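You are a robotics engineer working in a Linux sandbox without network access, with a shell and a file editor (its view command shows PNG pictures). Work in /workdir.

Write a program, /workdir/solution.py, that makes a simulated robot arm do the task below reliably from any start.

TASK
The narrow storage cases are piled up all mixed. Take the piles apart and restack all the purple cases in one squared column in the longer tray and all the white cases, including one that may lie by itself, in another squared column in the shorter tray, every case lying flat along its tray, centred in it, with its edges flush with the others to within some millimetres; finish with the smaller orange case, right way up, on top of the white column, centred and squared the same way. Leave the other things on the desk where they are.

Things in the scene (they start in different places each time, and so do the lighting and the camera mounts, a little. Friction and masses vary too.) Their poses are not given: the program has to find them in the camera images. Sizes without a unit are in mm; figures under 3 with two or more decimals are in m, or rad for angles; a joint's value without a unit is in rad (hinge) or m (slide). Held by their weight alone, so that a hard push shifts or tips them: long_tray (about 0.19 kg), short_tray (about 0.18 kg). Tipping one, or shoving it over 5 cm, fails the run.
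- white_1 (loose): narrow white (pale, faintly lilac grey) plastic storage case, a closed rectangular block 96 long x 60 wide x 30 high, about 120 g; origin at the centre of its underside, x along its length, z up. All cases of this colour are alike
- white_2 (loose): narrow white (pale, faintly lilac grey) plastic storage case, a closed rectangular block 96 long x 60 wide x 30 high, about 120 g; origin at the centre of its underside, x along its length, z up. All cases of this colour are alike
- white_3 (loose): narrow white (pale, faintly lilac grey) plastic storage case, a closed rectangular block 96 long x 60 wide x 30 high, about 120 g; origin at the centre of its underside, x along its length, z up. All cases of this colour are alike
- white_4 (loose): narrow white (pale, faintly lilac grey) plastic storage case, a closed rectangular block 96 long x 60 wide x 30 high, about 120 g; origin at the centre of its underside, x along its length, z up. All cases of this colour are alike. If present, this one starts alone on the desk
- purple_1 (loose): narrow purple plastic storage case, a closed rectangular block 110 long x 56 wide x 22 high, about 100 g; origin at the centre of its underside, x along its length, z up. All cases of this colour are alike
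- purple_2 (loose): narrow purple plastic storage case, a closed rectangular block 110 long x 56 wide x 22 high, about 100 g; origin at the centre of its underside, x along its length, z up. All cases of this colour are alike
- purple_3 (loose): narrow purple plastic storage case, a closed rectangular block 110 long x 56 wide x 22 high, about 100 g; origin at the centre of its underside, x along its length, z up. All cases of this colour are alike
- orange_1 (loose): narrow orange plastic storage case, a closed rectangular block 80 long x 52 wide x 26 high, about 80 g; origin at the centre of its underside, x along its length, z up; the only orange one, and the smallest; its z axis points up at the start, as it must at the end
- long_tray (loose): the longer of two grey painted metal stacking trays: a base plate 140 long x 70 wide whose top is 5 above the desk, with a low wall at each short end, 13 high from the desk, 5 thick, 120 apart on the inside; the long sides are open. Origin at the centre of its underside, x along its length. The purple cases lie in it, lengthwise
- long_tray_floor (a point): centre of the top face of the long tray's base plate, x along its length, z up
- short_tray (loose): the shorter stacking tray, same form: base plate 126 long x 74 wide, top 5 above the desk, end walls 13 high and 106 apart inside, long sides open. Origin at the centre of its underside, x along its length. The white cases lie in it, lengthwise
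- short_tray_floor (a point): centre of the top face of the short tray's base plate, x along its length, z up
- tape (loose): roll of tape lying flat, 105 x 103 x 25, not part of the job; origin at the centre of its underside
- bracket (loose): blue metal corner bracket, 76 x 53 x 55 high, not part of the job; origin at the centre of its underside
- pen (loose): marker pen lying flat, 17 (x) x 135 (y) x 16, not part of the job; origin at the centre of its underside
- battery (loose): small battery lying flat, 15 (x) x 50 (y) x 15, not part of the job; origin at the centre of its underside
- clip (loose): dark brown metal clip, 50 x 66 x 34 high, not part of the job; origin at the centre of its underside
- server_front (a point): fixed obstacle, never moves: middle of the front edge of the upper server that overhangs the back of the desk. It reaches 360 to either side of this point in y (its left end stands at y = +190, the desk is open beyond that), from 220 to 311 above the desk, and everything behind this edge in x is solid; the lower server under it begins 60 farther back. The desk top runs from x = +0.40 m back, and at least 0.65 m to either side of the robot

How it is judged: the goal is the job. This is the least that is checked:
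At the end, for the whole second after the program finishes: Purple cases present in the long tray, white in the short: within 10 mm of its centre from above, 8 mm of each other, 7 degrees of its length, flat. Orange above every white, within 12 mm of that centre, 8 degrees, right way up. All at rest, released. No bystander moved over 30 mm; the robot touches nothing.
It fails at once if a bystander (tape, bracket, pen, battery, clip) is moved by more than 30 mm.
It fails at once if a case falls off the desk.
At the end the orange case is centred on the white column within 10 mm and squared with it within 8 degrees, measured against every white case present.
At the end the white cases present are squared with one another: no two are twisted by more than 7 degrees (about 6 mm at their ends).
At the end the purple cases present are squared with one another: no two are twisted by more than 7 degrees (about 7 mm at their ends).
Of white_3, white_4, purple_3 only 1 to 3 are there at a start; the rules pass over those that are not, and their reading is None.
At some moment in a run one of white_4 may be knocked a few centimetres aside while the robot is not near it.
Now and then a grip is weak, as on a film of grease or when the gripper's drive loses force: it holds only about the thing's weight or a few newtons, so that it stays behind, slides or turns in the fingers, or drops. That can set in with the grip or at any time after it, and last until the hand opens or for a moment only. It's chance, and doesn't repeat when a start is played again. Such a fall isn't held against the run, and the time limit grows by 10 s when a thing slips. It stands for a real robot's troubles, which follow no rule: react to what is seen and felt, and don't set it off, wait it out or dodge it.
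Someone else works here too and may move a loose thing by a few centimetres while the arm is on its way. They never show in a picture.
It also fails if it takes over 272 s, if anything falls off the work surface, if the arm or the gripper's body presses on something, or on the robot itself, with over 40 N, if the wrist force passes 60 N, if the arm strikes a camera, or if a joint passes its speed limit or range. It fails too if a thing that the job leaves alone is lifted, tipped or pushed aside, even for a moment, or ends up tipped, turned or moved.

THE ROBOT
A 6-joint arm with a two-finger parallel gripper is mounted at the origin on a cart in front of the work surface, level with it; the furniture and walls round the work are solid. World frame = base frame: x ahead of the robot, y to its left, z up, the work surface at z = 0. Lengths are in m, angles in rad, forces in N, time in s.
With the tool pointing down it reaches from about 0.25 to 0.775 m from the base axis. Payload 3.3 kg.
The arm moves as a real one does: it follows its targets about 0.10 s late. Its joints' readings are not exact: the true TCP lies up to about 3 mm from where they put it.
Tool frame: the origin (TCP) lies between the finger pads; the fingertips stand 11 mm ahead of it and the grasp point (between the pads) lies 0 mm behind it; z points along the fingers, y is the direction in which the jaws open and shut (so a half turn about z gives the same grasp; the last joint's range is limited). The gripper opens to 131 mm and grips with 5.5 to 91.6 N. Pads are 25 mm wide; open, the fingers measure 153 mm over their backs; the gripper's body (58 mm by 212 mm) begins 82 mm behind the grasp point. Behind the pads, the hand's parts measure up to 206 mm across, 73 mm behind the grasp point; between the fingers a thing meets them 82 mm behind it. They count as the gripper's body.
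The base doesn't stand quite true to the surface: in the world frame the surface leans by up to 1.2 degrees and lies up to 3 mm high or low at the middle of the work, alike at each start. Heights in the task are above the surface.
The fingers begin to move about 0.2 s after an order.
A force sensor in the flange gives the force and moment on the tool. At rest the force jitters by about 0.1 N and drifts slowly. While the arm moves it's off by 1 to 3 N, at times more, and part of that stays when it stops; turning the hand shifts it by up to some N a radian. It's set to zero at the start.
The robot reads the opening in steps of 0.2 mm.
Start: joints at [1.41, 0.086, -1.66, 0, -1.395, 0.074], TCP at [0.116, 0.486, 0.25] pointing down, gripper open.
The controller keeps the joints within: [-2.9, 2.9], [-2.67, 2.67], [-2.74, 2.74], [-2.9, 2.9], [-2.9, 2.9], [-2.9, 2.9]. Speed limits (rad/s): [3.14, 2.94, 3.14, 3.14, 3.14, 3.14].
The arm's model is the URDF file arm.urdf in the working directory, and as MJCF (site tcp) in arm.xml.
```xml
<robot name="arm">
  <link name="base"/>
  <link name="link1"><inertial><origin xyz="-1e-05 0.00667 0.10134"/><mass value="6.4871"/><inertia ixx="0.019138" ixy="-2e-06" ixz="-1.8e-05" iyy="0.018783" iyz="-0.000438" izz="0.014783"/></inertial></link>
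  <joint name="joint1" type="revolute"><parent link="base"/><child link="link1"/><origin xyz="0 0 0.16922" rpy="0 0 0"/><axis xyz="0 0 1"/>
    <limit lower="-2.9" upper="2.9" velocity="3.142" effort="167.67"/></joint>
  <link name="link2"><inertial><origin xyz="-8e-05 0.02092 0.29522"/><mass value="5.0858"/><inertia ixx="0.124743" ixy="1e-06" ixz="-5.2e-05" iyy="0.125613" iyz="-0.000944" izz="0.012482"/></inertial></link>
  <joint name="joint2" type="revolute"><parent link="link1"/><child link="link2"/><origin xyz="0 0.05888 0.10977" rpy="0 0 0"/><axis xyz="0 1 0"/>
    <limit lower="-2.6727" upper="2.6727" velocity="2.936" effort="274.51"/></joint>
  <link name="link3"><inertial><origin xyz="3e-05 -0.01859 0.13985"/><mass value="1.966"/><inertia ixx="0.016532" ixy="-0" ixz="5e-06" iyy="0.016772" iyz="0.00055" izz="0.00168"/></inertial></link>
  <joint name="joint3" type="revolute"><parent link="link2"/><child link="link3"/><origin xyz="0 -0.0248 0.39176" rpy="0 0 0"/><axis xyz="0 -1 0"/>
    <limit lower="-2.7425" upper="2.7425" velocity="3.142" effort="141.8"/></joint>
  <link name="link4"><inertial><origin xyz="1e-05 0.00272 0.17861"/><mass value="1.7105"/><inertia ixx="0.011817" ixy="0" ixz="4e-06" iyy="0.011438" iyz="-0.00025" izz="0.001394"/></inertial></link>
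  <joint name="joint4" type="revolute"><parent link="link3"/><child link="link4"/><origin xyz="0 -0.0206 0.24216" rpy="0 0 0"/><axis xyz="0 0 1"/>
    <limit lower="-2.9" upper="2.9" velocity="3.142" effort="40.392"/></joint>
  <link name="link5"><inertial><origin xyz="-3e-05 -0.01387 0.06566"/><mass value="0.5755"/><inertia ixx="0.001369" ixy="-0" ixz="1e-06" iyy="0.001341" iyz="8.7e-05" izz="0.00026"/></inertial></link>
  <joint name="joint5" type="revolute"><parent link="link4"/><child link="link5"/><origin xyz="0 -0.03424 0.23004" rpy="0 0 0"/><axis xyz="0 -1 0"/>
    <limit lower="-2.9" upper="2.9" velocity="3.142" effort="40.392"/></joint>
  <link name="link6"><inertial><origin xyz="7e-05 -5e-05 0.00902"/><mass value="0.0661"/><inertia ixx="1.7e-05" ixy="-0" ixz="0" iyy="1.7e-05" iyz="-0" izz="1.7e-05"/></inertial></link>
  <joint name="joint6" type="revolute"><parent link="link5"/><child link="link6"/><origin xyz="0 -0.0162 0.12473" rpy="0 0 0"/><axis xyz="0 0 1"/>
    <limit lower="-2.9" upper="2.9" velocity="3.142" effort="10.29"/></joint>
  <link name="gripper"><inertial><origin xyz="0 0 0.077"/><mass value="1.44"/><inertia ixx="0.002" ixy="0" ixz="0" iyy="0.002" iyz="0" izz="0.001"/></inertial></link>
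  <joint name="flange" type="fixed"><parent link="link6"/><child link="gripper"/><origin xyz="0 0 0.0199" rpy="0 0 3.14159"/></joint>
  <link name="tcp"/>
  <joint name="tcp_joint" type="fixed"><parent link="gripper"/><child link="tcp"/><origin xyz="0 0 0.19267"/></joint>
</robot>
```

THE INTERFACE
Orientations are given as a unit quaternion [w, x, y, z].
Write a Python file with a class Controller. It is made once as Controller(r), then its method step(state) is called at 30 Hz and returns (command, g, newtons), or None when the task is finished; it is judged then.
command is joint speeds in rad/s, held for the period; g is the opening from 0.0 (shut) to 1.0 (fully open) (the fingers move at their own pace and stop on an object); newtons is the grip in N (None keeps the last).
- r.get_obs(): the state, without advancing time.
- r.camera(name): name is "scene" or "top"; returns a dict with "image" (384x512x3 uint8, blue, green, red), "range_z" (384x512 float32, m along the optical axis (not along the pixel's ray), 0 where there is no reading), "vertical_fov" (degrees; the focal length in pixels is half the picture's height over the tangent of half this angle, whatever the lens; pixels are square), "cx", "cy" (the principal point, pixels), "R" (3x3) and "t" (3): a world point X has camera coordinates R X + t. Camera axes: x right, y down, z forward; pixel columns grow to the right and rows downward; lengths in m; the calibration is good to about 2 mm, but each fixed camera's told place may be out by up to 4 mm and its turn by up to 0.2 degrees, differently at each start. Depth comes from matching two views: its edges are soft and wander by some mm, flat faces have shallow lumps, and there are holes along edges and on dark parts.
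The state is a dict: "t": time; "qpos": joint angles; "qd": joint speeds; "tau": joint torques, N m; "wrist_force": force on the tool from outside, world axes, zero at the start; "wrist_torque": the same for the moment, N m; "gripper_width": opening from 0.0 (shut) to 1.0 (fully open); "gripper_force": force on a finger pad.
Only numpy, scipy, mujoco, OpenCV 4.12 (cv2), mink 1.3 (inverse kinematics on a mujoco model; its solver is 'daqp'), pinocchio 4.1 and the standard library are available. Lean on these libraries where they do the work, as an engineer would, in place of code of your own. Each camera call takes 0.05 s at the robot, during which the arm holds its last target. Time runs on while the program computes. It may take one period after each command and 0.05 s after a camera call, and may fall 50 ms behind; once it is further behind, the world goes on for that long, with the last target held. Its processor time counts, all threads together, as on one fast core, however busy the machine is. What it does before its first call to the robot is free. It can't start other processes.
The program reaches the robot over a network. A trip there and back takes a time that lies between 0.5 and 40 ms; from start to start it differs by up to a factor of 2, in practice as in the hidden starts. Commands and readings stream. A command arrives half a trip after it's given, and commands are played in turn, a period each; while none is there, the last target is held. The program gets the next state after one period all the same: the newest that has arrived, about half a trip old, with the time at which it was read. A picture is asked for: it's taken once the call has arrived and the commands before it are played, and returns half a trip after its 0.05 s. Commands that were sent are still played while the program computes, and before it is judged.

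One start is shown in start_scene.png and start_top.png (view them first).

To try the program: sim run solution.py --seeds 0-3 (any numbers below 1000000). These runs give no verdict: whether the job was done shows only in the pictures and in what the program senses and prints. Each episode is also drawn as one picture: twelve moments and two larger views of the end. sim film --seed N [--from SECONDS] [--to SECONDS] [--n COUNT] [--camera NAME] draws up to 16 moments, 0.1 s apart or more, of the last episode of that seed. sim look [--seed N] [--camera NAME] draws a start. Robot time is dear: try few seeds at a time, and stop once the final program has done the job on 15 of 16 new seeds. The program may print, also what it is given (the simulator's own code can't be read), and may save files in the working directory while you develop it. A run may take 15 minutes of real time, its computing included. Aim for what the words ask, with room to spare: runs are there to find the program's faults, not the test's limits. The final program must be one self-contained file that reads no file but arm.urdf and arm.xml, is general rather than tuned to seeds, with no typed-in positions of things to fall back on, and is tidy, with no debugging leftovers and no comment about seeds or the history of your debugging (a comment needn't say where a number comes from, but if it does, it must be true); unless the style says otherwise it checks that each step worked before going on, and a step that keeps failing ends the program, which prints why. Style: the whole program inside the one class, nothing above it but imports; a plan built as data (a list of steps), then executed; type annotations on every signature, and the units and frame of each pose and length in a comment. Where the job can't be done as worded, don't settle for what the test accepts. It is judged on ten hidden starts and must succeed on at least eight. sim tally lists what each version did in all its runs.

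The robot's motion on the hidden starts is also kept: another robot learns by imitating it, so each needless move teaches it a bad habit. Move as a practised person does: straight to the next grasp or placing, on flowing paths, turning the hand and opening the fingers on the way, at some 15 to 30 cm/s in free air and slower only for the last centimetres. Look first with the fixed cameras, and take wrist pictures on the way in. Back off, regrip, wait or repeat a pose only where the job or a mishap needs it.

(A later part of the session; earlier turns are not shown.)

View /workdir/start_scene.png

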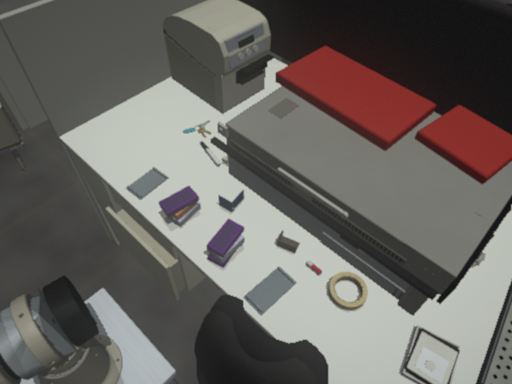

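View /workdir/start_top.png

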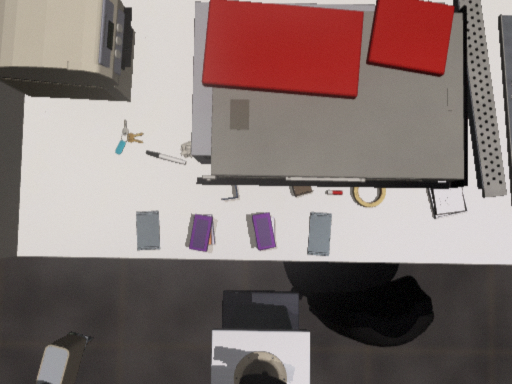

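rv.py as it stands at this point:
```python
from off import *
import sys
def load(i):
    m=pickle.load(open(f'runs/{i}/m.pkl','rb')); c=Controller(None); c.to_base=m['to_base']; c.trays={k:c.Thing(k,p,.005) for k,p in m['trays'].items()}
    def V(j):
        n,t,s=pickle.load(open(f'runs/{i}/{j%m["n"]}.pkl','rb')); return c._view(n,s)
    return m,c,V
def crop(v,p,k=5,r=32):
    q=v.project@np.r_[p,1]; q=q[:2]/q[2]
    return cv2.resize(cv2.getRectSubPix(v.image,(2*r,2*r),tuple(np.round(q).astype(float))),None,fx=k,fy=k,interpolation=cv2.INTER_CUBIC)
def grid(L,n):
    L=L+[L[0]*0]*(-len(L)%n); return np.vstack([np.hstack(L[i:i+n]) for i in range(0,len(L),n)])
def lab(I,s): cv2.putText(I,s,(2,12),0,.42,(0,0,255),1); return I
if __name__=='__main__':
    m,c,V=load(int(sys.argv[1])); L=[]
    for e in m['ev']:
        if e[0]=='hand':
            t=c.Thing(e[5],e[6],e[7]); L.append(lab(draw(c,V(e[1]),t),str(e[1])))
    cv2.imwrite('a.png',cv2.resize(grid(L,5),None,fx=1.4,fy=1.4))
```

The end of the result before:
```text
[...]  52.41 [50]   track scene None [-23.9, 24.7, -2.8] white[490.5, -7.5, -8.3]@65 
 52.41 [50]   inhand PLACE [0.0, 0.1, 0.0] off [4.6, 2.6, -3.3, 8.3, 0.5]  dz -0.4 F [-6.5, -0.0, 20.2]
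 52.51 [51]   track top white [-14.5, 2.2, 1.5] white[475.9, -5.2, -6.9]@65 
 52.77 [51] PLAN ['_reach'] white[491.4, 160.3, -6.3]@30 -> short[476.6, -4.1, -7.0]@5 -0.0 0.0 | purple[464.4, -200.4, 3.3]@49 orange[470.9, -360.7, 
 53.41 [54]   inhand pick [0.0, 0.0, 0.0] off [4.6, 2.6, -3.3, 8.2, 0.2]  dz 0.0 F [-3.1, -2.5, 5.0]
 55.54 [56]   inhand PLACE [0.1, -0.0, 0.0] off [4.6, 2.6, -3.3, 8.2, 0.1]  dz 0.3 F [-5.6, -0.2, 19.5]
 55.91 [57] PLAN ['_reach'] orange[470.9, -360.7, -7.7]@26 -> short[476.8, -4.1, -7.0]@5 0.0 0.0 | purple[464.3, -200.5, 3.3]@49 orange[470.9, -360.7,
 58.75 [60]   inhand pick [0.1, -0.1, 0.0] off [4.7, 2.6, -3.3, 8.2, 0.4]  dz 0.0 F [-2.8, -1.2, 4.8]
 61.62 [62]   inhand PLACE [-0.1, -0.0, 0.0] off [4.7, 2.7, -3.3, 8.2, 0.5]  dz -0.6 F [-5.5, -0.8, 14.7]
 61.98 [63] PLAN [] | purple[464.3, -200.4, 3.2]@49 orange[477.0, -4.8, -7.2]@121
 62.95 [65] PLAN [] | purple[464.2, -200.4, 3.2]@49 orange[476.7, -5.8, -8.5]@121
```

```bash
cd /workdir; cat > tr.py <<'E'
from rv import *
def tr(i,a,b,k=2):
    m,c,V=load(i); c.desk=m['desk']; print('run',i)
    for st,h,o,dt,held in m['log'][::k]:
        if a<st['t']<b:
            c.state=st; p=c._measured_hand(); print(f"{st['t']:.2f}",h[:3]*1e3,(p-h)[:3]*1e3,st['wrist_force'],round(st['gripper_width']*131,1),round(st['gripper_force'],1))
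if __name__=='__main__': tr(int(sys.argv[1]),*map(float,sys.argv[2:4]),int(sys.argv[4]))
E
python tr.py 4 5.9 9.0 3; python tr.py 3 65.3 67 3; python tr.py 2 33.8 35.6 3;  python tr.py 2 18.5 19.4 1; python - <<'E'
from rv import *
L=[]
for i,js in((3,(4,6,8,10,12,20,21,23,61)),(4,(4,6,17,50)),(1,(12,22,28,42)),(2,(4,41,51))):
    m,c,V=load(i)
    for j in js:
        es=[e for e in m['ev'] if e[1]==j and e[0]=='hand'] or [max([e for e in m['ev'] if e[1]==j],key=lambda e:np.abs(e[6]-e[3]).sum())]
        if (i,j)==(4,50): es=[e for e in m['ev'] if e[1]==j and e[2] is None]
        e=es[0]; L.append(lab(draw(c,V(j),c.Thing(e[5],e[6],e[7])),f'{i} {j} {e[0]}'))
cv2.imwrite('a.png',cv2.resize(grid(L,5),None,fx=1.5,fy=1.5))
E
```

View /workdir/a.png

```text
run 4
5.98 [ 466.  -186.9   27.2] [ 1.8 -0.8  7.2] [-2.2 -1.6 -1.6] 55.8 14.1
6.08 [ 466.  -186.9   25.9] [ 0.9 -0.4  3.3] [-2.8 -1.3 -1.6] 55.8 14.1
6.18 [ 466.  -186.9   25.2] [ 0.8 -0.3  2. ] [-2.3 -1.  -1.1] 55.8 14.1
6.28 [ 466.  -186.9   24.3] [ 1.  -0.3  2.4] [-1.9 -1.7 -0.9] 55.8 14.2
6.38 [ 466.  -186.9   23.4] [ 1.  -0.3  2.5] [-2.  -1.8 -1. ] 55.8 14.1
6.48 [ 466.  -186.9   22.5] [ 0.8 -0.2  2.1] [-2.5 -1.5 -0.9] 55.8 14.1
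6.58 [ 466.  -186.9   21.6] [ 0.7 -0.2  2. ] [-2.3 -1.3  1.2] 55.8 14.1
6.68 [ 466.  -186.9   20.7] [ 0.8 -0.2  2. ] [-2.6 -1.1  1.1] 55.8 14.1
6.78 [ 466.  -186.9   19.8] [ 0.7 -0.2  1.9] [-1.8 -2.5  1.2] 55.8 14.1
6.88 [ 466.  -186.9   18.9] [ 0.7 -0.2  1.8] [-1.4 -1.9  1.9] 55.8 14.1
6.98 [ 466.  -186.9   18. ] [ 0.5 -0.1  1.7] [-1.9 -2.   2. ] 55.8 14.1
7.08 [ 466.  -186.9   17.1] [ 0.5 -0.1  1.7] [-2.6 -1.8  2. ] 55.8 14.1
7.18 [ 466.  -186.9   16.2] [ 0.5 -0.1  1.7] [-2.8 -1.9  2.4] 55.8 14.1
7.28 [ 466.  -186.9   15.3] [ 0.4 -0.1  1.6] [-3.2 -2.1  2.2] 55.8 14.1
7.38 [ 466.  -186.9   16.2] [ 0.6 -0.1  0.2] [-3.7 -0.8 17.1] 55.8 18.0
7.55 [ 465.6 -187.4   19.4] [ 1.1  0.3 -3. ] [-3.4 -0.7 17.3] 55.8 14.4
7.65 [ 464.3 -189.6   19.5] [ 2.4  2.4 -3.1] [-2.5 -0.6  8.1] 55.8 10.6
7.75 [ 464.1 -189.9   17.8] [ 1.4  1.3 -0.7] [-2.4 -1.3 -1.3] 55.8 13.7
7.85 [ 464.1 -189.9   17. ] [ 0.3  0.1 -0.3] [-2.3 -1.   0.8] 55.8 14.1
7.95 [ 464.1 -189.9   16.1] [ 0.1 -0.   0.6] [-1.9 -0.9  1.3] 55.8 14.1
8.05 [ 464.1 -189.9   15.2] [0.  0.  1.4] [-1.6 -1.5  1.9] 55.8 14.3
8.15 [ 464.1 -189.9   14.3] [-0.   0.   2.3] [-2.2 -0.9  4.8] 55.8 14.7
8.32 [ 464.1 -189.9   16. ] [ 0.4 -0.1  0.5] [-2.6 -1.1  7.1] 55.8 14.2
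8.48 [ 464.1 -189.9   16. ] [ 0.4 -0.1  0.5] [-2.7 -1.1  7.1] 55.8 14.1
8.58 [ 464.1 -189.9   16.3] [ 0.5 -0.1  0.1] [-2.8  1.6  7.4] 66.8 3.9
8.68 [ 464.1 -189.9   20.4] [ 0.4 -0.1 -3.9] [-2.5  1.6  8.5] 84.3 4.3
8.78 [ 464.1 -189.9   32.3] [  0.4  -0.1 -15.1] [-1.5 -1.8 -1.4] 87.5 0.0
8.88 [ 464.2 -191.2   51.2] [ -3.1   2.3 -27.8] [-2.7 -1.3 -2.6] 91.2 0.0
8.98 [ 465.1 -201.3   68.6] [ -4.9  12.2 -29.2] [-3.  -1.1 -0.4] 91.9 0.0
run 3
65.34 [481.2 381.9 147.1] [ 1.1 -0.6  6.5] [ 1.   6.4 -1.9] 51.9 18.0
65.44 [481.2 381.9 146. ] [ 0.7 -0.8  3.2] [ 0.8  6.  -1.7] 51.9 18.0
65.54 [481.2 381.9 145.1] [ 0.6 -0.3  2.4] [ 1.3  5.6 -1.3] 51.9 18.0
65.64 [481.2 381.9 144.2] [0.7 0.1 2.6] [ 1.   5.7 -1.3] 51.9 18.0
65.74 [481.2 381.9 143.3] [0.6 0.2 2.5] [ 0.   5.3 -0.8] 51.9 18.0
65.84 [481.2 381.9 142.4] [0.5 0.2 2.2] [1.5 5.5 2. ] 51.9 18.0
65.94 [481.2 381.9 141.5] [0.5 0.2 2.3] [-0.   5.1  2. ] 51.9 18.0
66.04 [481.2 381.9 140.6] [0.5 0.3 2.2] [0.8 5.9 2.3] 51.9 18.0
66.14 [481.2 381.9 139.7] [0.5 0.2 2. ] [1.3 4.7 2.3] 51.9 18.0
66.24 [481.2 381.9 138.8] [0.4 0.2 1.9] [1.5 5.5 2.5] 51.9 18.0
66.34 [481.2 381.9 137.9] [0.3 0.2 1.8] [0.5 6.  2. ] 51.9 18.0
66.44 [481.2 381.9 137. ] [0.3 0.2 1.8] [1.5 6.  2.4] 51.9 18.0
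66.54 [481.2 381.9 136.1] [0.3 0.2 1.7] [1.  6.2 2. ] 51.9 18.0
66.64 [481.2 381.9 135.2] [0.3 0.2 1.7] [0.8 5.8 2.5] 51.9 18.0
66.74 [481.2 381.9 135.5] [0.2 0.2 0.5] [1.3 6.2 2.4] 51.9 18.0
66.98 [481.2 381.9 135.5] [ 0.1  0.2 -0.2] [1.4 4.8 1.7] 51.9 18.0
run 2
33.87 [461.9 190.5  54.6] [ 2.6  0.7 14.6] [ 4.6 -1.4 -1.1] 55.8 18.0
33.97 [461.9 190.5  50.1] [ 0.8 -0.   7.6] [ 4.3 -1.7 -1. ] 55.8 18.0
34.07 [461.9 190.5  48.3] [ 0.2 -0.3  3.5] [ 4.2 -0.9 -0.2] 55.8 18.0
34.17 [461.9 190.5  47.6] [0.5 0.  1.8] [ 4.5 -1.4 -0.8] 55.8 18.0
34.27 [461.9 190.5  46.7] [0.6 0.4 2.1] [ 4.7 -1.2 -0.7] 55.8 18.0
34.37 [461.9 190.5  45.8] [0.8 0.4 2.3] [ 4.4 -1.5 -1. ] 55.8 18.0
34.47 [461.9 190.5  44.9] [0.6 0.4 2.1] [ 4.3 -1.8 -1.3] 55.8 18.0
34.57 [461.9 190.5  44. ] [0.6 0.3 2. ] [ 4.5 -1.8  2. ] 55.8 18.0
34.67 [461.9 190.5  43.1] [0.7 0.3 2.1] [ 4.2 -1.6  2. ] 55.8 18.0
34.77 [461.9 190.5  42.2] [0.6 0.3 1.9] [ 4.3 -1.5  1.6] 55.8 18.0
34.87 [461.9 190.5  41.3] [0.6 0.2 1.8] [ 4.1 -1.1  2. ] 55.8 18.0
34.97 [461.9 190.5  40.4] [0.5 0.2 1.7] [ 3.9 -0.7  1.9] 55.8 18.0
35.07 [461.9 190.5  39.5] [0.4 0.2 1.7] [ 4.  -0.7  1.9] 55.8 18.0
35.17 [461.9 190.5  38.6] [0.4 0.2 1.6] [ 4.8 -0.8  1.7] 55.8 18.0
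35.27 [461.9 190.5  37.7] [0.4 0.2 1.6] [ 4.4 -1.2  1.2] 55.8 18.0
35.37 [461.9 190.5  38. ] [0.3 0.2 0.5] [ 2.5 -0.7  9.8] 55.8 18.0
run 2
18.52 [ 478.4 -376.3   18. ] [ 0.6 -0.5  1. ] [ 4.4 -1.9  0.6] 76.9 0.0
18.55 [ 478.4 -376.3   18. ] [ 0.6 -0.4  1. ] [ 4.5 -1.5  0.3] 70.1 0.0
18.58 [ 478.4 -376.3   18. ] [ 0.6 -0.4  1. ] [ 4.3 -2.   0.6] 62.7 0.0
18.62 [ 478.4 -376.3   18. ] [ 0.5 -0.4  1. ] [ 4.2 -2.2  3.1] 55.8 19.8
18.65 [ 478.4 -376.3   18.3] [ 0.5 -0.4  0.6] [ 3.8 -1.1  6.3] 55.8 18.0
18.75 [ 478.4 -376.3   18.9] [ 0.5 -0.4  0. ] [ 3.6 -1.   5.9] 55.8 18.0
18.78 [ 478.4 -376.3   20.3] [ 0.5 -0.4 -1.3] [ 3.7 -0.9  6.2] 55.8 18.0
18.82 [ 478.4 -376.3   22.3] [ 0.5 -0.4 -3.4] [ 4.6 -2.   1.1] 55.8 13.5
18.85 [ 478.4 -376.3   25.4] [ 0.5 -0.4 -6.5] [ 4.1 -1.6  0.4] 55.8 4.6
18.88 [ 478.4 -376.3   29.4] [  0.5  -0.4 -10.5] [ 4.2 -2.1  0.6] 55.8 3.1
18.92 [ 478.4 -376.2   34.3] [  0.5  -0.4 -15.4] [ 4.9 -2.2  0. ] 55.8 2.8
18.95 [ 478.4 -375.7   39.7] [  0.1  -0.6 -20.5] [ 5.3 -2.  -1.1] 55.8 2.7
18.98 [ 478.3 -374.3   45.3] [ -1.   -1.2 -24.8] [ 5.  -2.2 -1.9] 55.8 2.7
19.02 [ 478.3 -371.7   50.5] [ -2.3  -3.  -27.5] [ 4.2 -1.  -2.6] 55.8 2.7
19.05 [ 478.1 -367.6   55.2] [ -3.2  -6.3 -28.3] [ 3.6 -1.6 -2.7] 55.8 2.7
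19.08 [ 478.  -362.1   59.5] [ -3.4 -11.5 -27.4] [ 4.3 -2.4 -2.2] 55.8 2.6
19.12 [ 478.  -362.1   59.5] [ -3.4 -11.3 -21.2] [ 3.9 -3.  -1.6] 43.6 0.0
19.15 [ 478.  -362.1   59.5] [ -2.8 -10.5 -14.6] [ 2.4 -2.9 -2. ] 28.3 0.0
19.18 [ 478.  -362.1   59.5] [-1.3 -8.8 -7.6] [ 3.9 -0.7  0.6] 14.5 0.0
19.22 [ 478.  -361.8   59.6] [ 0.3 -7.2 -1.7] [ 5.8 -1.2  2.4] 7.1 0.0
19.25 [ 477.9 -361.2   59.7] [ 1.6 -6.3  2.3] [ 5.  -1.7  3.2] 3.4 0.0
19.28 [ 477.8 -359.9   60. ] [ 2.3 -6.5  4.1] [ 5.4 -1.3  1.7] 1.8 0.0
19.32 [ 477.7 -357.9   60.5] [ 2.5 -7.7  4.1] [ 5.1 -2.5  1.3] 0.9 0.0
19.35 [ 477.5 -354.9   61.1] [ 2.4 -9.9  3. ] [ 5.5 -1.7 -0.8] 1.6 0.0
19.38 [ 477.3 -351.    62. ] [  2.2 -12.7   1.4] [ 5.1 -2.8  0.9] 5.7 0.0
```

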